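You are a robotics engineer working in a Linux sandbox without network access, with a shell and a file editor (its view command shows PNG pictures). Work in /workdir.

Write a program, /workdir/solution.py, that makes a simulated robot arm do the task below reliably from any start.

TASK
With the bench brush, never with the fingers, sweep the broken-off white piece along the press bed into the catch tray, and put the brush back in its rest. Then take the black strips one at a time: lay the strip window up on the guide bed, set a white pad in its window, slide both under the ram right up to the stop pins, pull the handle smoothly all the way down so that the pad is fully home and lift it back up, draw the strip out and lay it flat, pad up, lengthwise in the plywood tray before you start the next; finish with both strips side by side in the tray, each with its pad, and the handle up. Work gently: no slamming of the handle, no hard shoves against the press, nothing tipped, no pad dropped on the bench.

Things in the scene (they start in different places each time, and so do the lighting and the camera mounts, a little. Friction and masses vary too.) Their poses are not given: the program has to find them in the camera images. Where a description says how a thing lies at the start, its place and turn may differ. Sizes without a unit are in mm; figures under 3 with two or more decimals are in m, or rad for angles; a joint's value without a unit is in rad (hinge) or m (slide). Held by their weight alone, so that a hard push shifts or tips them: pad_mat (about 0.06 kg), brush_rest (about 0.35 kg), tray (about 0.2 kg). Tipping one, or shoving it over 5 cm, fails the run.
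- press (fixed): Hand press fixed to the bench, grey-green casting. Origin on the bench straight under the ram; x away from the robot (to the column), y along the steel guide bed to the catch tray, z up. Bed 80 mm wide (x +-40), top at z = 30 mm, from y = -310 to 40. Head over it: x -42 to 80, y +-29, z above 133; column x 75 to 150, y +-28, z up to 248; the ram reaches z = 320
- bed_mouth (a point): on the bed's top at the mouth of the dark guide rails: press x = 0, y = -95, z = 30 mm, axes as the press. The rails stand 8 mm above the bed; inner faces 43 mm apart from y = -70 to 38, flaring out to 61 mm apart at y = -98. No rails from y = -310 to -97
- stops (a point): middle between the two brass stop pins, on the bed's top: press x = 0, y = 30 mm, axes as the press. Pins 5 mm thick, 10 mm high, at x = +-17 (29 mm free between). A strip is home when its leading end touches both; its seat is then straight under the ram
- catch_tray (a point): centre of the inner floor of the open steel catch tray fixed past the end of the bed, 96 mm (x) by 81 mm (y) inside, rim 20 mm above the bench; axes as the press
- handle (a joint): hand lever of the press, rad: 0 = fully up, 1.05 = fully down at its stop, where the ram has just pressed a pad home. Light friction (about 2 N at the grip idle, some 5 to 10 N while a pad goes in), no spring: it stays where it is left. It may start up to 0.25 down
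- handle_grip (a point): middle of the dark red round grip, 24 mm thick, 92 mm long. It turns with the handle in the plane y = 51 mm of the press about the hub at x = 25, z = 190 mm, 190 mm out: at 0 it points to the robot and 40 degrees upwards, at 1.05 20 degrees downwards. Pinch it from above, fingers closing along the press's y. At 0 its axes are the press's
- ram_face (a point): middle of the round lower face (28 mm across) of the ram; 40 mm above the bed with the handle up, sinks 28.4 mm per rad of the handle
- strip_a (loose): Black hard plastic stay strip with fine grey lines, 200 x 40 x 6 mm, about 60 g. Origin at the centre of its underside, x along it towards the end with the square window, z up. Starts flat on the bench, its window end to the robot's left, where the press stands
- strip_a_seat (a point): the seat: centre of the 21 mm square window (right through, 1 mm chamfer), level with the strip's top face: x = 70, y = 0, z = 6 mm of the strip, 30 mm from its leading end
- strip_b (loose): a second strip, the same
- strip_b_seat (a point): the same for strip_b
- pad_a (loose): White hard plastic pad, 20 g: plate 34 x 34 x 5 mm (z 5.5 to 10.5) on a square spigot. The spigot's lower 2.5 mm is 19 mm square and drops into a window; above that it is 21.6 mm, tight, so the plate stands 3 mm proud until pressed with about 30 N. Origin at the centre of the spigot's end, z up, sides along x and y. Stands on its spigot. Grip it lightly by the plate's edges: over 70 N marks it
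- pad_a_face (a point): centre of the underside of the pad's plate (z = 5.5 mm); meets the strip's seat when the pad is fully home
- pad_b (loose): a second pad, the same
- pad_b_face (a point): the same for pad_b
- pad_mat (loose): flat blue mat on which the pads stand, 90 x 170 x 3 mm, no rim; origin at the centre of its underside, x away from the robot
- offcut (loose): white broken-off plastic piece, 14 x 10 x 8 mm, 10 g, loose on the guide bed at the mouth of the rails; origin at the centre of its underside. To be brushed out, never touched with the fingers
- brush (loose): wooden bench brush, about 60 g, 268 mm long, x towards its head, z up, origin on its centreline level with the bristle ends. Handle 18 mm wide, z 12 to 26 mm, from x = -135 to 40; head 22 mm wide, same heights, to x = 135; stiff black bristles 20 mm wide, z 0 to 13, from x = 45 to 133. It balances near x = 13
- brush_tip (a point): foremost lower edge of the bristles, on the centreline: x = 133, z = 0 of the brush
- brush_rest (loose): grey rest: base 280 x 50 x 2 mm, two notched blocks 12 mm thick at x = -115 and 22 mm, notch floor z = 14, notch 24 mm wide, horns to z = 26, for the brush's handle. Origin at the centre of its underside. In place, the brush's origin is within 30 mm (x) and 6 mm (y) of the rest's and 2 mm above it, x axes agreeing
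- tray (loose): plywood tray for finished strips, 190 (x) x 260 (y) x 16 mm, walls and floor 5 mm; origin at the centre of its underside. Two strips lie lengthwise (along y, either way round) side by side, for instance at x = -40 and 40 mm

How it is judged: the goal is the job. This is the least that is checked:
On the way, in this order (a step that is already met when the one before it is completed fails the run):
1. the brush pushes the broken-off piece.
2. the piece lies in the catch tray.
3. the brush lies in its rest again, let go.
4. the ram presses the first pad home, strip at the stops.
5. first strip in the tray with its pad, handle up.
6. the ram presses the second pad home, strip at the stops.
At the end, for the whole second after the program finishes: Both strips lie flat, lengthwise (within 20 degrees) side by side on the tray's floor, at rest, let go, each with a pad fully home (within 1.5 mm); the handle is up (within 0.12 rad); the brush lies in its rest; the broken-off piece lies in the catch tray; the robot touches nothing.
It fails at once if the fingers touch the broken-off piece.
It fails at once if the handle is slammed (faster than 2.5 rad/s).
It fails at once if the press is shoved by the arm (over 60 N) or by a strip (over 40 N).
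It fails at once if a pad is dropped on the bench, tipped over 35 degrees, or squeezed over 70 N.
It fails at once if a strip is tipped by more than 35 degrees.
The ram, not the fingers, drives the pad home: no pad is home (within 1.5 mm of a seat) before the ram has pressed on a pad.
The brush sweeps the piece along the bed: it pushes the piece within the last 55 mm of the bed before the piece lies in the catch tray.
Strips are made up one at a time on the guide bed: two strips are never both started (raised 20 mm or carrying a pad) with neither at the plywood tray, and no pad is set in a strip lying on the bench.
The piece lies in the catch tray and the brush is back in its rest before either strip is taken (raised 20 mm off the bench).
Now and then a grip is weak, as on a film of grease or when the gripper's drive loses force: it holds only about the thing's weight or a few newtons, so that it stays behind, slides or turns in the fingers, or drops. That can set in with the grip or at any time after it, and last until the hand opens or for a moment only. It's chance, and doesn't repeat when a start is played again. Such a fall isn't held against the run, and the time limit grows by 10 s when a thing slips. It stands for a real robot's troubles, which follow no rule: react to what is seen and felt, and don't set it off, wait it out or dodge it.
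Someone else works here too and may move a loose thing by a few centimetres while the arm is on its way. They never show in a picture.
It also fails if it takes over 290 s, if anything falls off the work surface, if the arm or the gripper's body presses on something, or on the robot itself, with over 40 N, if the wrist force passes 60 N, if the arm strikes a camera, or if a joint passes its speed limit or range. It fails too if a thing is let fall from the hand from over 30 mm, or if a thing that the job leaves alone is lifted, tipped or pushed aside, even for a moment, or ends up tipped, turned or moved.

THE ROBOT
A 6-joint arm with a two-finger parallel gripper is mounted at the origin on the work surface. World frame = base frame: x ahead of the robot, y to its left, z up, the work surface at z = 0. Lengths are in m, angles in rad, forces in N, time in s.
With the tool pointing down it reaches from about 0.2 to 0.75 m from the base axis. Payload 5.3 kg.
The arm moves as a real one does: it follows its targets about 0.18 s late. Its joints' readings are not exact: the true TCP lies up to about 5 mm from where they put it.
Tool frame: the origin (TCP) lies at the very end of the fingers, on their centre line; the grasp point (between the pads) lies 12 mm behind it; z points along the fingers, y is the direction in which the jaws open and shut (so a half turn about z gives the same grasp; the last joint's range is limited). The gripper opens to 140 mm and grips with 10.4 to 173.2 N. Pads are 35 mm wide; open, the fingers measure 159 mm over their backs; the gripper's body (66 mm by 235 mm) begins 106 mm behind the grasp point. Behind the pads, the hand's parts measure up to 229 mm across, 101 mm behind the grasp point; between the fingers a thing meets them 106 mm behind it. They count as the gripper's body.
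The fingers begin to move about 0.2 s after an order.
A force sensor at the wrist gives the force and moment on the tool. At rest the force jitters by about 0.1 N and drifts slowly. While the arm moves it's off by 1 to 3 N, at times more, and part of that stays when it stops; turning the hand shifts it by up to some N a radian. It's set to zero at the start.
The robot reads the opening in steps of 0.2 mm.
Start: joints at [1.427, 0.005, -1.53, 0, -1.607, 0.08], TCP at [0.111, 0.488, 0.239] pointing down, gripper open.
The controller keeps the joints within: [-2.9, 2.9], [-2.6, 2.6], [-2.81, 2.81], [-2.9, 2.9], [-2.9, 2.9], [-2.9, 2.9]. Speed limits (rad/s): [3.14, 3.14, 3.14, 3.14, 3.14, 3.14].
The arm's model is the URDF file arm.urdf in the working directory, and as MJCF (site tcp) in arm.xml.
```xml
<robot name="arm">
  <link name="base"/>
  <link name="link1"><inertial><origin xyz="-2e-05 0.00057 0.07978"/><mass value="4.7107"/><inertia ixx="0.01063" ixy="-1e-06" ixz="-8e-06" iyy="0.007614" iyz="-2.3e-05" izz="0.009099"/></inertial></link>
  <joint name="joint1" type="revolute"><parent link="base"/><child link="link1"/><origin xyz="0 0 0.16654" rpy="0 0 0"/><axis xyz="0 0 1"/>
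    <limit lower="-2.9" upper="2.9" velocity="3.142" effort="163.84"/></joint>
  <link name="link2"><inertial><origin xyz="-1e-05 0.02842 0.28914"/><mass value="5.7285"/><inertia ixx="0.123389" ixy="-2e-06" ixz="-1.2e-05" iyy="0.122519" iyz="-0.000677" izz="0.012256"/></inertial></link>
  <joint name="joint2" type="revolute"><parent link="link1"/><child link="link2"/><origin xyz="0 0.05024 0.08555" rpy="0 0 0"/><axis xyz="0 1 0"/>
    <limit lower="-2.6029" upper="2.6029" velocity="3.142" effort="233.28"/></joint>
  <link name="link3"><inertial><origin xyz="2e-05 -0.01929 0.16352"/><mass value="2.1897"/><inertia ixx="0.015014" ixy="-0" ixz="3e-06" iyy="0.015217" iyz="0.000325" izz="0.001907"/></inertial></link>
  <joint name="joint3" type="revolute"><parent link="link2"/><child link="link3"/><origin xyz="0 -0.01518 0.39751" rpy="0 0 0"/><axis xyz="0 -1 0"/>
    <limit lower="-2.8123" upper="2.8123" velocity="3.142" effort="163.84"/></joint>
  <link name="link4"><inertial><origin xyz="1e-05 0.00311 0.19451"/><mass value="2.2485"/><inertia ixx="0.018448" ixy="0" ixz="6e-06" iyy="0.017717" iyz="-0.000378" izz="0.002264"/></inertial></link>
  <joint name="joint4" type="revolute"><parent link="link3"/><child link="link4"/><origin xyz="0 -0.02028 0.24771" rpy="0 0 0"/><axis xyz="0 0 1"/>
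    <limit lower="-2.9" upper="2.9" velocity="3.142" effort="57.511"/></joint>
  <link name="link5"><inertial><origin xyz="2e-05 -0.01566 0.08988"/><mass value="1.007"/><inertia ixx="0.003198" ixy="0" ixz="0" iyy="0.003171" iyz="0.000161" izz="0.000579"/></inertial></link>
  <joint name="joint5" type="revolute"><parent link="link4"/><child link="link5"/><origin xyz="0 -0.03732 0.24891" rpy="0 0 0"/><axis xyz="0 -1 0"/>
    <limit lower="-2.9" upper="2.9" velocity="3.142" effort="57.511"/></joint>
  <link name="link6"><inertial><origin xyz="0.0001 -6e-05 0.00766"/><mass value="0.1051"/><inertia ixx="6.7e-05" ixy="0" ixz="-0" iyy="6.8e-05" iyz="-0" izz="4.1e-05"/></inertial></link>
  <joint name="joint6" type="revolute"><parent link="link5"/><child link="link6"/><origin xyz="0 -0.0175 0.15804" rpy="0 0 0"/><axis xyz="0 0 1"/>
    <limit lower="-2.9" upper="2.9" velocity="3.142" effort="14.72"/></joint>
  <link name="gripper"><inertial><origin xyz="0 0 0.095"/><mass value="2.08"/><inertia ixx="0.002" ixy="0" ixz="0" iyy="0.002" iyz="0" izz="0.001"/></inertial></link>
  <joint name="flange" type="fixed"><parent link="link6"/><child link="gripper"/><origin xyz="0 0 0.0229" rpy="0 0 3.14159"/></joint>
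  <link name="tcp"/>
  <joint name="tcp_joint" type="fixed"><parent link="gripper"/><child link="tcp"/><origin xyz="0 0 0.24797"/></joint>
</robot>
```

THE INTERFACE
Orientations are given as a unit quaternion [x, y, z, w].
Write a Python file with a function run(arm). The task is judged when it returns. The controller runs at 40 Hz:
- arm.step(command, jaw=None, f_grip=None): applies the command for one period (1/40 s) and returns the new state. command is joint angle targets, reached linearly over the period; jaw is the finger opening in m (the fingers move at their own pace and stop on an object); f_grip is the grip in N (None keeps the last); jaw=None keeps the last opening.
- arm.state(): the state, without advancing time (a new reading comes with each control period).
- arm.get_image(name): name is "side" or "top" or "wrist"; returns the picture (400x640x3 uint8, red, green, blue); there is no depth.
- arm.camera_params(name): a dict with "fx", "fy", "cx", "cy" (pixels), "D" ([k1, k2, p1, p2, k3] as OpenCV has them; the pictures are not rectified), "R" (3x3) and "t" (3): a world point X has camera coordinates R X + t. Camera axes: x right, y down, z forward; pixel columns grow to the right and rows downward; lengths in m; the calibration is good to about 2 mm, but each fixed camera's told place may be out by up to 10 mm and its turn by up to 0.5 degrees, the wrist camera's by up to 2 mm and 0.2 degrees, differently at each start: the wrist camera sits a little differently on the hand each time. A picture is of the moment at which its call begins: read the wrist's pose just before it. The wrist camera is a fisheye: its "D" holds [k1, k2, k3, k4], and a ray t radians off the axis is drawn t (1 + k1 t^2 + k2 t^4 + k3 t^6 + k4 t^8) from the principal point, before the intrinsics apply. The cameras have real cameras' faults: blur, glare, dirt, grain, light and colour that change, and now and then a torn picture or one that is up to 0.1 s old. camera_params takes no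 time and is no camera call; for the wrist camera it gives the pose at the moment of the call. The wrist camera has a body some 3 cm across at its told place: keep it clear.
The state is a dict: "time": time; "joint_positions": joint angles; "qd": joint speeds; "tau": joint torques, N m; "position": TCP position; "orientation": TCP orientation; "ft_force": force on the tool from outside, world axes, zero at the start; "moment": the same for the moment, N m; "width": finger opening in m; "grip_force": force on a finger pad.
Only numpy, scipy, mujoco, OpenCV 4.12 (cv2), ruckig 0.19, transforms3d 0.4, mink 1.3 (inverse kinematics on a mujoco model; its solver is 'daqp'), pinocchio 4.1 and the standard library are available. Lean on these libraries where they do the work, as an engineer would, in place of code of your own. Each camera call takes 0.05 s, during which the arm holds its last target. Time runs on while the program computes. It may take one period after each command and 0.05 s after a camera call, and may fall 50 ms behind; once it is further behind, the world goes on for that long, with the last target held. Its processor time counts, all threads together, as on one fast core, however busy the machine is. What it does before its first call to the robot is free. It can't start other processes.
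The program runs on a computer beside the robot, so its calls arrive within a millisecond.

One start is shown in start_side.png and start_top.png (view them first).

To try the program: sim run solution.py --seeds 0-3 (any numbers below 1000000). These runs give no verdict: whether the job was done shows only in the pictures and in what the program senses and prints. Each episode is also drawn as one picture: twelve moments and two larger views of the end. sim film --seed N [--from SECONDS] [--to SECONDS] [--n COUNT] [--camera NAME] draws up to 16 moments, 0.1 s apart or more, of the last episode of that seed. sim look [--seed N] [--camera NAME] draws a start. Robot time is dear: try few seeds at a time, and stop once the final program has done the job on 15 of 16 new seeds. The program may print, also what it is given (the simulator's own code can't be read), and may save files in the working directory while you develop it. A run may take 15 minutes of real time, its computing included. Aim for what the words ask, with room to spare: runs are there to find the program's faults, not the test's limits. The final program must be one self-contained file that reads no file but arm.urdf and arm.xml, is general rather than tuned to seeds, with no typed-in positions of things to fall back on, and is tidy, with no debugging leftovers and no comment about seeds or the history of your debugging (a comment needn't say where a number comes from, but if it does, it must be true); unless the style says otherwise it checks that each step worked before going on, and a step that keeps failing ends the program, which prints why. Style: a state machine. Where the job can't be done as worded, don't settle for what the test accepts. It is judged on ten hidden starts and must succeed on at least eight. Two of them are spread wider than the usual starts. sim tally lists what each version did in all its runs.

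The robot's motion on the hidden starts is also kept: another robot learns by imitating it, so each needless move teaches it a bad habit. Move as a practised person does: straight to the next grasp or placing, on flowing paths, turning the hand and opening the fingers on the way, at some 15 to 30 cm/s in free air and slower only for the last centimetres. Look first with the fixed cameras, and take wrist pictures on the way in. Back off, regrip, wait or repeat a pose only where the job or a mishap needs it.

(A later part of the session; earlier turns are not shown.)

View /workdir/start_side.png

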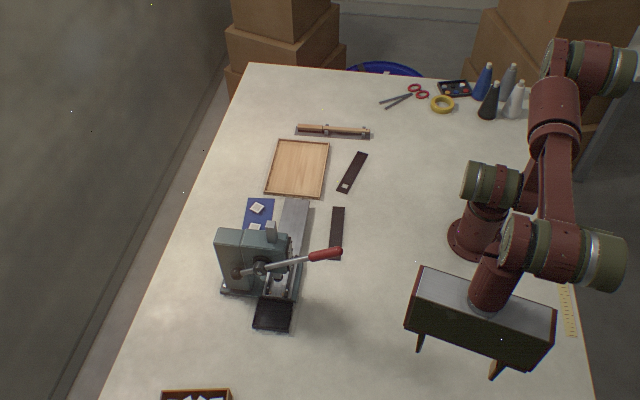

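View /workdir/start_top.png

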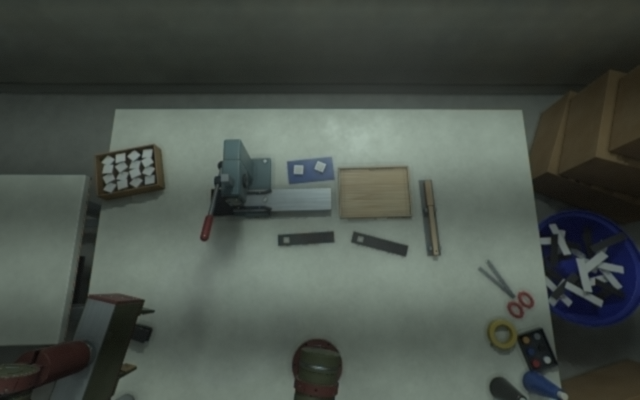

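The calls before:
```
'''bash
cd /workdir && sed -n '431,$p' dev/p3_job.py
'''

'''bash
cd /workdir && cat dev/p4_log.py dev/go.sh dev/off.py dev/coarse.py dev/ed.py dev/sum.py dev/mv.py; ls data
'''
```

```text
        if fit is None:
            return False
        for rider in riders:
            if np.isfinite(thing.heights(rider.pose[None, :3, 3])[0]):
                rider.pose = fit.pose @ between(thing.pose, rider.pose)
        unmoved = thing.placed is not None and span(pose_vector(fit.pose) - pose_vector(thing.placed)) < 7 * MM
        thing.pose = self.settle(thing, thing.placed) if unmoved else fit.pose
        return True

    def locate_press(self, view):
        """Update the press: its place from the rails' two screws, which shadows do not shift, its turn from its edges."""
        pose = self.press.pose
        if not self.press_seen_near:
            pose = view.search(PRESS_ROUGH, pose, 0.03, turns(2, 2), 2.5 * MM)[0][1]
            pose = view.fit(PRESS_NEAR, pose, ON_PLANE).pose
        screws = SCREWS.about(BETWEEN_SCREWS)
        score, guess = view.search(screws, pose @ frame(*BETWEEN_SCREWS), (7 * MM, 14 * MM), [0.0], 0.7 * MM)[0]
        anchor = view.fit(screws, guess, (MM, MM, 0, 0, 0, 0), (1.5,))
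        fit = view.fit(PRESS_NEAR.about(BETWEEN_SCREWS), anchor.pose, (0, 0, 0, 0.01, 0, 0))
        found = score > 0.15 and anchor.support > 0.7 and fit.support > 0.5
        if found:
            self.press.pose = fit.pose @ frame(*-BETWEEN_SCREWS)
        return found

    def align_fixed_cameras(self):
        """Carry the first close sight of the press over to what the fixed cameras saw."""
        self.press_seen_near = True
        shift = frame(*(self.press.pose - self.press_from_top)[:2, 3])
        for thing in (self.tray, self.mat, *self.strips, *self.pads):
            thing.pose = shift @ thing.pose
        guess = frame(*self.press_from_side[:3, 3], heading(self.press.pose))
        self.press_from_side = self.side_at_start.fit(PRESS_FROM_SIDE, guess, (0.01, 0.01, 0, 0, 0, 0), (3, 2)).pose

    def brush_in_rest(self):
        offset = between(self.rest.pose, self.brush.pose)
        return abs(offset[0, 3]) < 0.02 and abs(offset[1, 3]) < 5 * MM and abs(heading(offset)) < 0.06

    def set_floor(self, height):
        for thing in self.others():
            thing.pose = raised(thing.pose, height - self.floor)
        self.floor = height

    def read_handle(self):
        """The handle's angle: where along its arc the side camera sees the red grip."""
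        angles = np.arange(-0.2, 1.3, 0.01)
        grip = np.outer(np.linspace(-0.225, -0.155, 8), (1, 0, 0))
        arc = np.array([apply(handle_frame(self.press_from_side, angle), grip) for angle in angles])
        for _ in range(3):
            view = self.robot.fixed_look("side")
            redness = view.sample(view.channel("red"), view.project(arc)).mean(1)
            redness -= np.median(redness)
            peak = np.argmax(redness)
            if redness[peak] > 3:
                weight = np.clip(redness - redness[peak] / 2, 0, None) * (np.abs(angles - angles[peak]) < 0.15)
                return np.average(angles, weights=weight)
            self.robot.wait(0.15)
        raise Mishap("the side camera does not show the handle")

    def piece_in_catch_tray(self):
        """Whether the side camera sees a bright spot in the catch tray that was not there at the start."""
        xs, ys = np.arange(-70, 71) * MM, np.arange(20, 161) * MM
        now, before = (view.plan("light", self.press_from_side @ frame(z=0.008), xs, ys)[0]
                       for view in (self.robot.fixed_look("side"), self.side_at_start))
        change = now / np.median(now[:, -10:]) - before / np.median(before[:, -10:])
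        return bright_spots(change)[26:-26, 18:-40].max() > 0.12

    def find_piece(self, view, anywhere):
        """The broken-off piece's (x, y) in the press's frame, or None; it is sought at the mouth, or anywhere in the lane.

        It may look lighter or darker than the bed, whose streaks run lengthwise and are filtered out.
        """
        xs, ys = np.arange(-24, 25) * MM, np.arange(-135, 11) * MM
        picture, clear = view.plan("shade", self.press.pose @ frame(z=BED + 0.006), xs, ys)
        picture = cv2.GaussianBlur(picture, (0, 0), 1.0)
        blots = np.abs(picture - median_filter(picture, (1, 39), mode="nearest"))
        lane = clear & (np.abs(xs[:, None]) < np.interp(ys, (-0.098, -0.070), (0.026, 0.018))) & (ys < -0.016)
        blots = cv2.GaussianBlur(np.minimum(blots, 12) * lane, (0, 0), 3.5)
        if not anywhere:
            blots *= (np.abs(xs[:, None]) < 0.012) & (np.abs(ys + 0.085) < 0.025)
        row, column = np.unravel_index(np.argmax(blots), blots.shape)
        return (xs[row], ys[column]) if blots[row, column] > 4 else None

    def find_grip(self, view):
        """How far along the press's y the red grip lies from where it is expected, or None."""
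        xs, ys = np.arange(-222, -154, 2) * MM, np.arange(-26, 27) * MM
        picture, clear = view.plan("red", handle_frame(self.lever, self.handle_angle), xs, ys)
        redness = np.median(picture, 0)
        redness -= np.percentile(redness, 20)
        weight = np.clip(redness / max(redness.max(), 1e-6) - 0.3, 0, 0.3) * clear.all(0)
        return np.average(ys, weights=weight) if redness.max() > 2 and 15 < weight.sum() / 0.3 < 32 else None

    def locate_window_end(self, view):
        """Check on the strip on the bed when the hand hides all but its window end."""
        expected = self.strip.pose @ frame(0.085)
        fit = view.fit(STRIP_NOSE, expected, (3 * MM, 3 * MM, 0, 0.01, 0, 0), (6, 4, 2))
        return (fit.support > 0.55 and gap(fit.pose, expected) < 5 * MM) or self.locate(view, self.strip)

    def confirm(self, test):
        """Whether a test passes on one of the next few wrist pictures."""
        for _ in range(3):
            if test(self.robot.look()):
                return True
            self.robot.wait(0.1)
        return False

    # ------------------------------------------------------------ fetching and carrying

    def holding_at(self, pose):
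        """The hand frame that puts the held thing at a pose."""
        return pose @ np.linalg.inv(self.held)

    def travel(self, hand, speed, blend):
        """Go to a hand frame, swinging wide of the press's head if the straight way is tight."""
        robot = self.robot
        start, end = robot.goal, pose_vector(hand)
        tall = [Thing(None, PRESS_TALL, self.press.pose)]
        way = [frame(*(start + share * (end - start))) for share in np.linspace(0, 1, 13)]
        room = [clearance(pose, 0.06, tall) for pose in way]
        if min(room) < min(room[0], room[-1], 0.02) - 2 * MM:
            tight = way[np.argmin(room)]
            away = (tight - self.press.pose)[:2, 3]
            robot.go(frame(*away * (0.05 - min(room)) / np.linalg.norm(away)) @ tight, speed, blend)
            blend = 0.06
        robot.go(hand, speed, blend)

    def close_in(self, aim, observe, tolerance=4 * MM, rough=False):
        """Come down to aim(), taking wrist pictures on the way in.

        A picture may be stale or torn, so the hand goes by one only if it agrees with what was
        expected or with the picture before. If the place is known only roughly, it steers early too.
        """
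        robot = self.robot
        last = aim()
        robot.go(last, NEAR, 0.045)
        if rough:
            robot.arrive_over(0.010)
            if observe(robot.look()):
                last = aim()
                robot.go(last, 0.15)
        for _ in range(9):
            robot.arrive_over(0.3 * tolerance)
            if not observe(robot.look()):
                robot.wait(0.075)
                continue
            hand = aim()
            if span(pose_vector(hand) - pose_vector(last)) < tolerance:
                correction = span(pose_vector(hand) - robot.goal)
                robot.go(hand, 0.15)
                if correction < 2 * tolerance:
                    return
            last = hand
        raise Mishap("the wrist camera gives no steady sight of the place")

    def reach_for(self, thing, grasps, opening, observe, height=TRAVEL_HEIGHT):
        """Bring the open fingers over the first of the grasps that has room; returns its hand frame."""
        robot = self.robot
        self.target, self.held = thing, None
        options = [(grasp, width) for grasp in grasps for width in (opening, thing.width + 8 * MM)]

        def aim():
            rooms = []
            for grasp, width in options:
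                rooms.append(clearance(thing.pose @ grasp, width, self.others(thing)))
                if rooms[-1] > 4 * MM:
                    break
            options.insert(0, options.pop(int(np.argmax(rooms))))
            hand, robot.opening = thing.pose @ options[0][0], options[0][1]
            return at_height(hand, max(self.floor + LOOK_HEIGHT, hand[2, 3] + 0.012))

        over = aim()
        self.travel(at_height(over, max(self.floor + height, over[2, 3])), FREE, 0.025)
        self.close_in(aim, observe, rough=not self.press_seen_near)
        return thing.pose @ options[0][0]

    def take(self, force):
        """Grip the target; the fingers centre it and square it up."""
        self.robot.grip(self.target.width, force)
        self.target.placed = None
        x, _, z = between(self.robot.hand, self.target.pose)[:3, 3]
        self.held = frame(x, 0, z, 0, pitch_of(self.target.pose) - pitch_of(self.robot.hand))

    def check_grip(self, view):
        """Update where the held thing sits in the fingers, and leave it out of the view.

        Returns whether it was seen well; raises Mishap if it has turned.
        """
        thing = self.target
        expected = view.hand @ self.held
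        pivot = between(expected, view.hand)[:3, 3]
        model = thing.model.about(pivot)
        freedom = (3 * MM, 0.5 * MM, 0, 0, 0 if thing.model is PAD else 0.02, 0)
        guess = expected @ frame(*pivot)
        fit = view.fit(model, guess, freedom, (6, 3, 2))
        if fit.support < 0.85 and thing.model is not PAD:
            guesses = [guess @ frame(pitch=tilt) for tilt in (0.12, 0.24, -0.12)]
            guesses.append(view.search(model, guess, (0.04, 0.0), [0.0], 2 * MM)[0][1])
            rival = max((view.fit(model, other, freedom, (3, 2)) for other in guesses), key=lambda fit: fit.support)
            if rival.support > max(fit.support + 0.15, 0.8):
                fit = rival
        change = between(expected, fit.pose @ frame(*-pivot))
        view.hide(expected, np.add(thing.solids[0], (-3, 3, -2, 2, 0, 0)))
        if fit.support > 0.7:
            if abs(pitch_of(change)) > (0.2 if self.astray else 0.07):
                self.robot.brake()
                raise Mishap("it has turned in the fingers", take_afresh=True)
            self.held = self.held @ frame(change[0, 3])
        return fit.support > 0.5

    def draw_back(self):
        """If the held thing reaches in under the press's head, pull it back along the bed."""
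        robot = self.robot
        x, y, z = self.in_press(robot.goal_frame @ self.held @ frame(self.target.solids[0][1] * MM))
        if abs(x) < 0.025 and y > -0.025 and z > BED - 0.01:
            back = -self.press.pose[:3, 1]
            robot.go(raised(robot.goal_frame, 2 * MM), NEAR)
            robot.go(frame(*back * (y + 0.050)) @ robot.goal_frame, 0.16, 1.5 * MM)
            robot.go(frame(*back * 0.055) @ raised(robot.goal_frame, 0.012), 0.16, 0.03)

    def carry(self, pose):
        """Lift the held thing and take it, low over the bench, to above a pose."""
        robot = self.robot
        self.draw_back()
        now = robot.goal_frame @ self.held
        height = self.floor + CARRY_HEIGHT + 0.012 * self.astray
        if now[2, 3] < height - 6 * MM:
            robot.go(self.holding_at(level(now, height)), 0.15)
            blend = 0.014
        else:
            blend = 0.05
        self.travel(self.holding_at(at_height(pose, height)), CARRY, blend)
        while span(robot.goal - robot.pose) > 0.2:
            robot.wait(0.45)
            self.check_grip(robot.look())

    def set_down(self, pose, early, speed=TOUCH):
        """Lower the held thing to a pose until it is felt to rest; returns how far above the pose that is."""
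        robot = self.robot
        early, late = (0.020, 0.020) if self.astray else (early, 5 * MM)
        robot.go(raised(self.holding_at(pose), early), 0.07)
        robot.feel(DOWN, early + late, 0.012 if self.astray else speed)
        self.target.pose = robot.hand @ self.held
        high = self.target.pose[2, 3] - pose[2, 3]
        if high > early + 3 * MM:
            robot.go(raised(robot.goal_frame, 0.012), NEAR)
            self.astray = self.target.model is not PAD
            raise Mishap("it came to rest too high")
        return high

    def let_go(self, opening, height):
        self.robot.release(opening)
        self.held, self.astray = None, False
        self.robot.go(at_height(self.robot.goal_frame, self.floor + height), 0.2)

    # ------------------------------------------------------------ states: looking and sweeping

    def survey(self):
        robot = self.robot
        top, side = robot.fixed_look("top", 3), robot.fixed_look("side", 3)
        self.side_at_start = side

        def refined(view, model, found, least):
            if found[-1][0] < least:
                raise Redo("the fixed cameras do not show everything", self.survey)
            return [view.fit(model, pose, ON_PLANE, (2, 1.5)).pose for _, pose in found]

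        def in_reach(view, model, angles, count=1, yaw=0.0):
            reach = (0.58, 0.3) if yaw else (0.3, 0.58)
            found = view.search(model, frame(0.5, 0, 0, yaw), reach, angles, 4.5 * MM, count, 0.11)
            return refined(view, model, found, 0.12)

        def near(view, model, guess, reach, angles, count=1):
            return refined(view, model, view.search(model, guess, reach, angles, 3 * MM, count, 0.04), 0.05)

        rough, = in_reach(side, PRESS_LOW, turns(24, 3))
        self.press_from_side, = near(side, PRESS_FROM_SIDE, rough, 0.02, turns(6, 1))
        self.press_from_top, = near(top, PRESS_FROM_TOP, self.press_from_side, 0.04, turns(4, 1))
        self.press = Thing(PRESS_NEAR, PRESS_SOLIDS + PRESS_TALL, self.press_from_top)
        self.tray = Thing(TRAY, TRAY_SOLIDS, *in_reach(top, TRAY, turns(45, 3)))
        self.mat = Thing(MAT, [(-45, 45, -85, 85, 0, 3)], *in_reach(top, MAT, turns(60, 6)))
        self.rest = Thing(REST, REST_SOLIDS, *in_reach(top, BRUSH, turns(60, 3)))
        self.brush = Thing(BRUSH, [(-135, 135, -11, 11, 0, 26)], raised(self.rest.pose, 2 * MM), 0.018)
        self.strips = [Thing(STRIP, [(-100, 100, -20, 20, 0, 6)], pose, 0.040)
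                       for pose in in_reach(top, STRIP, turns(60, 4), 2, QUARTER)]
        self.pads = [Thing(PAD, [(-17, 17, -17, 17, 0, 10.5)], pose, 0.034)
                     for pose in near(top, PAD, raised(self.mat.pose, 3 * MM), (0.04, 0.08), turns(45, 10), 2)]
        robot.calibrate_wrist()
        return self.take_brush

    def take_brush(self):
< truncated lines 290-304 >
...bot.go(hand, NEAR)
        self.take(22)
        return self.return_brush if self.swept or self.astray else self.sweep

    def sweep(self):
        robot = self.robot
        piece = [0.0, -0.085]       # the mouth of the rails, unless the piece is seen

        def brush_with_tip_at(x, y, rise=0.0):
            return self.press.pose @ frame(x, y - 0.133, BED + rise, QUARTER)

        def start(rise=0.0):
            return brush_with_tip_at(0.0, -0.125, rise)

        def observe(view):
            self.check_grip(view)
            if not self.locate_press(view):
                return False
            piece[:] = self.find_piece(view, self.sweeps > 0) or piece
            return True

        self.carry(start())
        self.close_in(lambda: self.holding_at(start(0.013)), observe, 2.5 * MM, not self.press_seen_near)
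        if not self.press_seen_near:
            self.align_fixed_cameras()
        rise = self.set_down(start(), 4 * MM, 0.012) + 0.3 * MM
        if rise < -3.5 * MM:
            raise Mishap("the bristles were not felt to meet the bed", take_afresh=True)
        self.sweeps += 1
        aside = np.clip(piece[0], -8 * MM, 8 * MM) if abs(piece[0]) > 3 * MM else 0.0
        robot.go(self.holding_at(brush_with_tip_at(0.0, 0.052, rise)), 0.09)
        robot.go(self.holding_at(brush_with_tip_at(aside, 0.052, rise)), NEAR)
        while span(robot.goal - robot.pose) > 2 * MM:
            robot.tick()
            if aside and self.in_press(robot.hand @ self.held @ frame(0.133))[1] > min(piece[1] - 0.008, -0.020):
                robot.go(self.holding_at(brush_with_tip_at(0.0, 0.052, rise)), 0.025)     # steer it between the pins
                aside = 0.0
            if np.dot(robot.force, self.press.pose[:3, 1]) < -14:
                robot.back_off()
                raise Redo("the brush met resistance", self.sweep)
        self.draw_back()
        for _ in range(4):
            robot.wait(0.2)
            if self.piece_in_catch_tray():
                self.swept = True
                return self.return_brush
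        raise Redo("the piece is not in the catch tray", self.sweep)

    def return_brush(self):
        def home():
            return raised(self.rest.pose, 2 * MM)

        def observe(view):
            self.check_grip(view)
            return self.locate(view, self.rest)

        def lies_in_rest(view):
            return (self.locate(view, self.rest, reach=0.015, turn=5) and self.locate(view, self.brush, reach=0.03)
                    and self.brush_in_rest())

        self.carry(home())
        self.close_in(lambda: self.holding_at(raised(home(), 0.020 + 0.020 * self.astray)), observe, 2 * MM)
        self.set_down(home(), 2.5 * MM, 0.012)
        self.let_go(0.040, TRAVEL_HEIGHT)
        if not self.confirm(lies_in_rest):
            raise Mishap("the brush does not lie in its rest")
        return self.next_strip if self.swept else self.take_brush

    # ------------------------------------------------------------ states: making up a strip

    def next_strip(self):
        waiting = [strip for strip in self.strips if strip not in self.stowed]
        if not waiting:
            self.robot.finish()
            self.robot.wait(0.2)
            return None
        self.strip = min(waiting, key=lambda strip: gap(strip.pose, self.robot.hand))
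        self.stage, self.pad = "bare", None
        return self.take_strip

    def take_strip(self):
        """Take the present strip wherever it lies: as near its middle as there is room, or by its tail to slide it."""
        robot, strip = self.robot, self.strip
        self.retake = self.take_strip
        places = [STRIP_TAIL] if self.stage == "loaded" else np.linspace(0, STRIP_TAIL, 6)
        astride = self.stage == "loaded" and gap(robot.goal_frame, strip.pose @ PAD_SEATED) < 0.01
        hand = self.reach_for(strip, [frame(x, 0, STRIP_GRASP_HEIGHT) for x in places], 0.056,
                              lambda view: self.locate(view, strip), LOOK_HEIGHT if astride else TRAVEL_HEIGHT)
        flat = abs(pitch_of(hand)) < 0.01
        on_bench = flat and hand[2, 3] < self.floor + 2 * MM
        early, extra = (3 * MM, 7 * MM) if on_bench else (1.5 * MM, -0.4 * MM) if flat else (3 * MM, 4 * MM)
        robot.go(raised(hand, early), NEAR)
        if robot.feel(DOWN, early + extra):
            if on_bench:
                self.set_floor(robot.goal[2])
            robot.go(raised(robot.goal_frame, STRIP_GRASP_HEIGHT), NEAR)
        self.take(15 if self.stage == "loaded" else 40)
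        return {"bare": self.lay_strip, "loaded": self.slide_in, "pressed": self.stow}[self.stage]

    def lay_strip(self):
        def place():
            return self.press.pose @ STRIP_LAID

        def lies_on_bed(view):
            return self.locate(view, self.strip, reach=0.02, turn=10) and gap(self.strip.pose, place()) < 0.01

        self.carry(place())
        self.robot.finish(0.12)
        self.check_grip(self.robot.look())
        self.robot.finish(0.02)
        high = self.set_down(place(), 3 * MM)
        if abs(high) < 2.5 * MM and not self.astray:
            self.set_floor(self.floor + high)
        self.strip.pose = self.strip.placed = self.settle(self.strip, self.strip.pose)
        self.let_go(0.054, TRAVEL_HEIGHT)
        if not self.confirm(lies_on_bed):
            raise Mishap("the strip does not lie on the bed")
        return self.take_pad if self.stage == "bare" else self.take_strip

    def take_pad(self):
        self.retake = self.take_pad
        pad = self.pad = self.pad or min(self.pads, key=lambda pad: gap(pad.pose, self.strip.pose @ PAD_SEATED))
        ahead = heading(between(pad.pose, self.strip.pose))
        yaws = sorted(QUARTER * np.arange(4), key=lambda yaw: abs(wrap(yaw - ahead)))[:3]

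        def observe(view):
            if gap(pad.pose, self.mat.pose) < 0.1:
                self.locate(view, self.mat, self.pads)
            return self.locate(view, pad)

        hand = self.reach_for(pad, [frame(0, 0, PAD_GRASP_HEIGHT, yaw) for yaw in yaws], 0.050, observe)
        self.robot.go(hand, NEAR)
        self.take(20)
        return self.set_pad

    def set_pad(self):
        pad, strip = self.pad, self.strip

        def seat():
            return strip.pose @ PAD_SEATED

        def is_seated(view):
            self.locate_press(view)
            if not (self.locate_window_end(view) and self.locate(view, pad, reach=0.02)):
                return False
            offset = between(seat(), pad.pose)
            leeway = 3 * MM if high < 1.3 * MM else 1.6 * MM
            return np.abs(offset[:2, 3]).max() < leeway and abs(wrap(heading(offset), QUARTER)) < 0.12

        self.carry(seat())
        self.close_in(lambda: self.holding_at(raised(seat(), 8 * MM)),
                      lambda view: self.check_grip(view) and self.locate_window_end(view), 1.5 * MM)
        high = self.set_down(seat(), 5 * MM, 0.007)
        self.let_go(0.056, LOOK_HEIGHT)
        if not self.confirm(is_seated):
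            raise Mishap("the pad does not sit in the window")
        self.pads.remove(pad)
        self.stage, strip.model = "loaded", PADDED_STRIP
        return self.take_strip

    def slide_in(self):
        robot = self.robot
        forward = self.press.pose[:3, 1]
        _, y, _ = self.in_press(robot.goal_frame @ self.held)
        home = raised(self.press.pose @ STRIP_HOME, 1.0 * MM)
        early = 6 * MM
        robot.go(self.holding_at(home @ frame(min(y - STRIP_HOME[1, 3], -early))), NEAR)
        robot.zero_force()
        robot.yielding = np.diag([0.0, 1.0, 1.0])
        robot.go(self.holding_at(home @ frame(-early)), 0.13, 3 * MM)
        at_stops = robot.feel(forward, early + 5 * MM, 0.009)
        robot.yielding = None
        self.strip.pose = self.strip.placed = level(robot.hand @ self.held, self.floor + BED)
        robot.release(0.056)
        self.held, self.astray = None, False
        if not at_stops or gap(self.strip.pose, home) > early:
            robot.go(at_height(robot.goal_frame, self.floor + LOOK_HEIGHT), NEAR)
            raise Redo("the strip was not felt to reach the stops", self.take_strip)
        return self.take_handle

    # ------------------------------------------------------------ states: the handle

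    def beside_handle(self):
        """A hand frame from which both the handle and the bed are in free reach."""
        return self.press.pose @ frame(-0.125, -0.030, 0.378, 0, 0.2)

    def grip_angle(self):
        """The handle's angle going by the pitch of the hand that holds it."""
        return pitch_of(handle_frame(np.eye(4), 0.0) @ HANDLE_GRASP) - pitch_of(self.robot.hand)

    def swing(self, angle, speed, blend=np.inf):
        start, self.handle_angle = self.handle_angle, angle
        self.robot.follow(lambda share: handle_frame(self.lever, start + share * (angle - start)) @ HANDLE_GRASP,
                          abs(angle - start) * HANDLE_RADIUS, speed, blend)

    def swing_until(self, force):
        """Run the swing; stop and return True if the handle resists, upwards for a positive force."""
        robot = self.robot
        while robot.strokes:
            robot.tick()
            if np.dot(robot.force, handle_frame(self.lever, self.grip_angle())[:3, 2]) / force > 1:
                robot.halt()
                self.handle_angle = self.grip_angle()
                return True
        return False

    def leave_handle(self):
        robot = self.robot
        robot.yielding = None
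        robot.release(0.060)
        clear = robot.goal_frame @ frame(z=0.075)
        robot.go(clear, 0.2)
        beside = self.beside_handle()
        if clear[2, 3] < beside[2, 3] - 0.03:
            robot.go(frame(*apply(self.press.pose, (-0.24, 0.051, 0.378)), heading(beside)), FREE, 0.02)
        robot.go(beside, FREE, 0.025)

    def take_handle(self):
        robot = self.robot
        self.retake, self.target = self.take_handle, None
        self.lever = self.press.pose
        robot.opening = 0.060
        if self.in_press(robot.goal_frame)[1] < -0.1:
            robot.go(frame(*self.press.pose[:3, :3] @ (0, -0.015, 0.045)) @ robot.goal_frame, 0.2)
        self.travel(self.beside_handle(), FREE, 0.03)
        self.handle_angle = np.clip(self.read_handle(), 0.0, HANDLE_STOP)

        def grasp():
            return handle_frame(self.lever, self.handle_angle) @ HANDLE_GRASP

        def observe(view):
            offset = self.find_grip(view)
            self.lever = self.lever @ frame(y=offset or 0.0)
            return offset is not None

        robot.go(at_height(grasp() @ frame(z=0.045), self.beside_handle()[2, 3]), FREE, 0.06)
        robot.finish(0.03)
        self.close_in(lambda: grasp() @ frame(z=0.045), observe)
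        robot.go(grasp(), NEAR)
        robot.finish(MM)
        robot.zero_force()
        robot.yielding = np.diag([0.0, 1.0, 0.0])
        robot.grip(0.024, 18)
        along = np.linalg.inv(HANDLE_GRASP)[:3, 0]
        robot.yielding = robot.yielding + np.outer(along, along)
        if self.stage == "pressed":
            self.swing(0.02, 0.16)
            return self.lift_handle
        return self.pull_handle

    def pull_handle(self):
        if self.handle_angle < 0.90:
            self.swing(0.90, 0.14)
        self.swing(HANDLE_STOP + 0.08, 0.022, 0.012)
        if not self.swing_until(16):
            raise Mishap("the handle was not felt to reach its stop")
        if self.handle_angle > HANDLE_STOP - 0.09:
            self.stage = "pressed"
            self.swing(self.handle_angle - (HANDLE_STOP - 0.035), 0.16)
        else:
            self.swing(0.02, 0.16)
        return self.lift_handle

    def lift_handle(self):
        self.swing_until(-12)
        self.leave_handle()
        self.robot.finish(0.05)
        if self.read_handle() > 0.09:
            raise Redo("the handle is not up", self.take_handle)
        if self.stage != "pressed":
            raise Redo("the handle stopped short", self.take_strip)
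        return self.take_strip

    # ------------------------------------------------------------ states: stowing, and mishaps

    def stow(self):
        strip, tray = self.strip, self.tray
        if self.stowed:
            side = -np.sign(between(tray.pose, self.stowed[0].pose)[0, 3])
        else:
            side = 1.0

        def slot():
            return tray.pose @ frame(side * 0.039, 0, 0.005, QUARTER)

        def observe(view):
            self.check_grip(view)
            return self.locate(view, tray, self.stowed)

        def lies_in_tray(view):
            if not self.locate(view, strip, reach=0.03, turn=10):
                return False
            corners = apply(between(tray.pose, strip.pose), box_points(strip.solids[0]))
            pad = view.fit(PAD, strip.pose @ frame(0.070, 0, 0.0005), (MM, MM, 0, 0.05, 0, 0))
            return (np.abs(corners[:, :2]).max(0) < (0.090, 0.125)).all() and pad.support > 0.5

        self.carry(slot())
        self.close_in(lambda: self.holding_at(raised(slot(), 0.020 + 0.015 * self.astray)), observe, 6 * MM)
        self.set_down(slot(), 2.5 * MM)
        self.let_go(0.054, TRAVEL_HEIGHT)
        if not self.confirm(lies_in_tray):
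            raise Mishap("the strip does not lie in the tray with its pad")
        self.stowed.append(strip)
        return self.next_strip

    def recover(self):
        """Put down what is still held, back off, and find the thing again."""
        robot, thing = self.robot, self.target
        if thing is None:
            if self.in_press(robot.goal_frame)[1] > 0:
                self.leave_handle()
                robot.finish()
            return self.retake
        if self.held is not None:
            thing.pose = robot.hand @ self.held
            if robot.held_width is not None:
                robot.grip_force = 11
                robot.feel(DOWN, max(thing.pose[2, 3] - self.settle(thing, thing.pose)[2, 3], 0) + 3 * MM, 0.015, 5)
            self.held = None
        robot.release(thing.width + 0.016)
        robot.go(at_height(robot.goal_frame, self.floor + 0.10), 0.2)
        robot.go(level(robot.goal_frame, self.floor + 0.15) @ frame(-0.06), 0.2, 0.02)
        robot.finish()
        robot.wait(0.2)
        for look in (robot.look, robot.look, lambda: robot.fixed_look("top"), lambda: robot.fixed_look("side")):
            view = look()
            if view.fisheye:
                for support, riders in ((self.tray, self.stowed), (self.mat, ()), (self.rest, ())):
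                    self.locate(view, support, riders, reach=0.03, turn=10)
            fits = [self.find(view, thing, level(thing.pose, self.floor + z), 0.13, 45) for z in (0, BED / 2, BED)]
            if any(fits):
                thing.pose = max(filter(None, fits), key=lambda fit: fit.support * fit.seen).pose
                self.astray = thing in self.strips
                return self.retake
        raise Mishap("it is nowhere to be seen")


def run(arm):
    Job(Robot(arm)).run()
```

```text

# ---- development logging (not part of the solution)
import pickle, time, traceback, functools, os
LOG=dict(ticks=[],views=[],lines=[]); CUR={'state':'','r':None}
def say(*a):
    t=CUR['r'].state['time'] if CUR['r'] else 0
    LOG['lines'].append('%6.2f '%t+' '.join(str(x) for x in a))
_print=print
def print(*a): say('**',*a); _print('%.1f'%CUR['r'].state['time'],*a)
def P(T): return '(%.1f %.1f %.1f y%.2f p%.2f)'%(*(T[:3,3]*1e3),np.degrees(heading(T)),np.degrees(pitch_of(T)))
NAMES={id(v.points):k for k,v in list(globals().items()) if isinstance(v,Model)}
NAMES2={id(v.along):k for k,v in list(globals().items()) if isinstance(v,Model)}
def wrapm(cls,name,post=None,pre=None):
    f=getattr(cls,name)
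    @functools.wraps(f)
    def g(self,*a,**k):
        if pre: pre(self,*a,**k)
        r=f(self,*a,**k)
        if post: post(self,r,*a,**k)
        return r
    setattr(cls,name,g)
def _st(n):
    def pre(s): CUR['state']=n; CUR['job']=s; say('==',n)
    return pre
for n in 'survey take_brush sweep return_brush next_strip take_strip lay_strip take_pad set_pad slide_in take_handle pull_handle lift_handle stow recover'.split(): wrapm(Job,n,pre=_st(n))
def _tick(s,r):
    st=s.state; LOG['ticks'].append((st['time'],CUR['state'],s.pose.copy(),np.array(st['position']),np.array(st['ft_force']),st['width'],st['grip_force'],np.array(st['joint_positions']),np.array(st['moment'])))
    inject(s)
def inject(s): pass
wrapm(Robot,'tick',_tick)
def _look(s,v,*a):
    v.rec=dict(lever=(getattr(CUR['job'],'lever',None),CUR['job'].handle_angle),t=s.state['time'],state=CUR['state'],img=v.image.astype(np.uint8),to_camera=v.to_camera,focal=v.focal,centre=v.centre,D=v.distortion,fisheye=v.fisheye,clear=v.clear,fits=[],hand=getattr(v,'hand',None),held=CUR['job'].held,press=getattr(getattr(CUR['job'],'press',None),'pose',None)); LOG['views'].append(v.rec); say('  view',len(LOG['views'])-1,a)
wrapm(Robot,'look',_look); wrapm(Robot,'fixed_look',_look)
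def _fit(v,r,m,*a,**k):
    v.rec['fits'].append((NAMES2[id(m.along)],r,v.project(apply(r.pose,m.seen_from(apply(np.linalg.inv(r.pose),v.eye))))))
wrapm(View,'fit',_fit)
wrapm(View,'search',lambda v,r,*a: CUR.update(sc=r[0][0]))
wrapm(Job,'find',lambda s,r,v,t,*a,**k: say('    find',NAMES2[id(t.model.along)],(P(r.pose),'s%.2f v%.2f sc%.2f'%(*r[1:],CUR['sc'])) if r else 'NONE %s'%[('%.2f/%.2f'%f[1][1:]) for f in v.rec['fits'][-4:]]))
def _lp(s,r,v):
    say('    press',r,P(s.press.pose),['%s %.2f'%(f[0][:3],f[1][1]) for f in v.rec['fits'][-2:]],'sc %.2f'%CUR['sc'])
wrapm(Job,'locate_press',_lp)
def _cg(s,r,v):
    say('    grip',r,P(s.held),[(P(between(v.hand,f[1].pose)),'%.2f'%f[1].support) for f in v.rec['fits']])
wrapm(Job,'check_grip',_cg)
wrapm(Job,'locate_window_end',lambda s,r,v: say('    nose',r,P(s.strip.pose@frame(.07)),'%.2f'%v.rec['fits'][-1][1].support))
wrapm(Job,'find_grip',lambda s,r,v: say('    gripy',r and round(r*1e3,1)))
wrapm(Job,'find_piece',lambda s,r,v,a: say('    piece',r and np.round(np.array(r)*1e3)))
wrapm(Job,'read_handle',lambda s,r: say('    handle %.3f'%r))
wrapm(Job,'set_floor',lambda s,r,h: say('    floor %.2f'%(h*1e3)))
wrapm(Job,'set_down',lambda s,r,*a: say('    high %.2f'%(r*1e3)))
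wrapm(Job,'take',lambda s,r,*a: say('    held',P(s.held),'w %.1f'%(s.robot.held_width*1e3)))
wrapm(Job,'swing_until',lambda s,r,*a: say('    swing',r,'%.3f'%s.grip_angle(),'dy %.1f'%(between(s.press.pose,s.lever)[1,3]*1e3)))
wrapm(Job,'slide_in',lambda s,r: say('    home',P(between(s.press.pose,s.strip.pose))))
wrapm(Robot,'feel',lambda s,r,*a,**k: say('    feel',r,P(s.hand)))
wrapm(Robot,'calibrate_wrist',lambda s,r: say('    fix',P(s.camera_fix)))
_bs=bright_spots
def bright_spots(p):
    r=_bs(p)
    say('    spots %.2f'%(r[26:-26,18:-40].max() if p.shape[0]>100 else r[20:-20].max())); return r
def run(arm):
    r=Robot(arm); CUR['r']=r
    try: Job(r).run()
    except Exception: _print(traceback.format_exc())
    finally:
        k='run_%d.pkl'%time.time_ns()
        for v in LOG['views']: v['fits']=[(a,tuple(b),c) for a,b,c in v['fits']]; v['img']=cv2.imencode('.jpg',v['img'][...,::-1],[1,96]+[cv2.IMWRITE_JPEG_SAMPLING_FACTOR,0x111111])[1]; v['clear']=cv2.imencode('.png',v['clear'])[1]
        pickle.dump(LOG,open('/workdir/data/'+k,'wb')); _print(k)
cd /workdir; sh dev/build.sh; sim run ${2:-dev/logged.py} --seeds $1 > /tmp/o; awk '/^seed [0-9]+:/{s=$2;sub(":","",s)} /run_[0-9]+.pkl/{system("mv data/"$1" data/run"s".pkl");next} {print}' /tmp/o
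import sys,numpy as np;sys.path.insert(0,'/workdir/dev');sys.path.insert(0,'/workdir')
from log import load
import solution as S
from solution import *
def P(T): return '(%.1f %.1f %.1f y%.2f p%.2f)'%(*(T[:3,3]*1e3),np.degrees(heading(T)),np.degrees(pitch_of(T)))
def mk(r):
    v=View(r['img'],dict(fx=r['focal'][0],fy=r['focal'][1],cx=r['centre'][0],cy=r['centre'][1],D=r['D'],R=r['to_camera'][:3,:3],t=r['to_camera'][:3,3]),r['fisheye']);v.clear=r['clear'].copy();v.hand=r['hand'];return v
exec(open('dev/vis.py').read())
import pickle,time
np.set_printoptions(precision=3,suppress=True,linewidth=220)
def turns(lim,step): return np.radians(np.arange(-lim,lim+.1,step))
FLAT=(.02,.02,0,.2,0,0)
ims=[]
def draw(big,v,m,T,c=(255,0,0)):
    for u in v.project(apply(T,m.points)):cv2.circle(big,tuple(np.int32((u+.5)*2)),1,c,-1)
for s in range(20):
    d=pickle.load(open(f'data/cap{s}.pkl','rb'));t0=time.process_time()
    top,side=[View(np.median(d[n][1],0),d[n][0]) for n in('top','side')]
    o=f'{s:2d}';B=[cv2.resize(v.image.astype(np.uint8),None,fx=2,fy=2,interpolation=cv2.INTER_CUBIC) for v in(top,side)]
    PP=[]
    g0=side.search(PRESS_LOW,frame(.5),(.3,.55),turns(24,3),.004)[0][1]
    for v,m,b in((top,PRESS_FROM_TOP,B[0]),(side,PRESS_FROM_SIDE,B[1])):
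        sc,g=v.search(m,g0,.045,turns(7,1),.003)[0];f=v.fit(m,g,FLAT,(2,1.5));PP.append(f.pose);o+=' %.2f %.2f'%(sc,f.support);draw(b,v,m,f.pose)
    v=side;G=PP[1];a=np.arange(-.1,1.15,.005)
    al=np.linspace(.15,.23,9)
    def red(dy):
        th=np.radians(40)-a[:,None]
        P=np.stack(np.broadcast_arrays(.025-al*np.cos(th),.051+dy,.19+al*np.sin(th)),-1)
        return v.sample(v.channel('red'),v.project(apply(G,P))).mean(1)
    r=red(0);r=r-np.median(r);w=np.clip(r-r.max()/2,0,None);ang=(w*a).sum()/w.sum();o+=' ang %.3f red %.1f'%(ang,r.max())
    th=np.radians(40)-ang
    for rr in(0,.144,.19,.236):
        u=v.project(apply(G,np.array([[.025-rr*np.cos(th),.051,.19+rr*np.sin(th)]])))[0];cv2.circle(B[1],tuple(np.int32((u+.5)*2)),2,(0,255,0),-1)
    print(o,(PP[1]-PP[0])[:2,3],'%.3f %.3f'%(heading(PP[0]),heading(PP[1])),'%.2fs'%(time.process_time()-t0))
    ims.append(np.hstack([B[0][240:620,340:700],B[1][380:760,380:760]]))
for k in range(2):cv2.imwrite(f'pics/{"ab"[k]}.png',np.vstack([np.hstack(ims[i:i+2]) for i in range(k*10,k*10+8,2)])[...,::-1])
def edit(path,*pairs):
    s=open('/workdir/dev/'+path).read()
    for a,b in zip(pairs[::2],pairs[1::2]):
        if isinstance(a,tuple):
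            i=s.index(a[0]);j=s.index(a[1],i);s=s[:i]+b+s[j:]
        else:
            assert s.count(a)==1,(s.count(a),a);s=s.replace(a,b)
    open('/workdir/dev/'+path,'w').write(s)
import sys,numpy as np,re;sys.path.insert(0,'/workdir/dev')
from log import load
for s in sys.argv[1:]:
    L=load(s);T=L['ticks'];ln=L['lines']
    g=lambda p:' '.join(m.group(1) for l in ln for m in [re.search(p,l)] if m)
    pk={}
    for t in T: pk[t[1]]=max(pk.get(t[1],0),np.linalg.norm(t[4]))
    print(f"--{s}: {T[-1][0]:.0f}s views {len(L['views'])} fix {g(r'fix .(.*) y')} floor {g(r'floor (.*)')} | high {g(r'high (.*)')}\n    home {g(r'home .(.*?) y')} | handle {g(r' handle ([-0-9.]+)')} | swing {g(r'swing (.*)')}\n    piece {g(r'piece (.*)')} spots {g(r'spots (.*)')} NONE {g(r'find (.*) NONE')} pressfail {g(r'press (False)')}")
    print('    F',' '.join(f'{k} {v:.0f}' for k,v in pk.items() if v>8))
    weak=[f'{t[0]:.1f}:{t[1]}:{t[6]:.0f}' for a,t in zip(T,T[1:]) if a[6]>10 and t[6]<9 and abs(t[5]-a[5])<.0008]
    if weak: print('    weak',weak)
import sys,numpy as np,cv2;sys.path.insert(0,'/workdir/dev')
from log import load
ims=[];C={}
for a in sys.argv[1:]:
    s,i=a.split(':');L=C.setdefault(s,None) or load(s);C[s]=L
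    if '.' in i or i.isdigit()==False:
        v=min(L['views'],key=lambda v:abs(v['t']-float(i)))
    else: v=L['views'][int(i)]
    im=v['img'];im=(255*np.clip(im/np.percentile(im,99),0,1)**.75).astype(np.uint8);k=2
    big=cv2.resize(im,None,fx=k,fy=k,interpolation=cv2.INTER_CUBIC)
    cs,_=cv2.findContours(cv2.resize(v['clear'],None,fx=k,fy=k,interpolation=0),cv2.RETR_LIST,1);cv2.drawContours(big,cs,-1,(0,120,255),1)
    last={n:(f,uv) for n,f,uv in v['fits'][::-1]}
    for j,(n,(f,uv)) in enumerate(last.items()):
        for u in uv: cv2.circle(big,tuple(np.int32((u+.5)*k)),1,[(255,0,0),(0,255,0),(255,0,255),(255,255,0)][j%4],-1)
    big=(big[:560,420:900] if v['fisheye'] else big[240:800,380:860]).copy();cv2.putText(big,f"{a} {v['state']} {v['t']:.1f}",(5,550),0,.6,(255,255,0));ims.append(big)
ims+=[ims[0]*0]*(-len(ims)%4)
cv2.imwrite('/workdir/pics/a.png',np.vstack([np.hstack(ims[i:i+4]) for i in range(0,len(ims),4)])[...,::-1])
cap0.pkl
cap1.pkl
cap10.pkl
cap11.pkl
cap12.pkl
cap13.pkl
cap14.pkl
cap15.pkl
cap16.pkl
cap17.pkl
cap18.pkl
cap19.pkl
cap2.pkl
cap3.pkl
cap4.pkl
cap5.pkl
cap6.pkl
cap7.pkl
cap8.pkl
cap9.pkl
run1.pkl
run2.pkl
run3.pkl
run4.pkl
run5.pkl
survey.pkl
```

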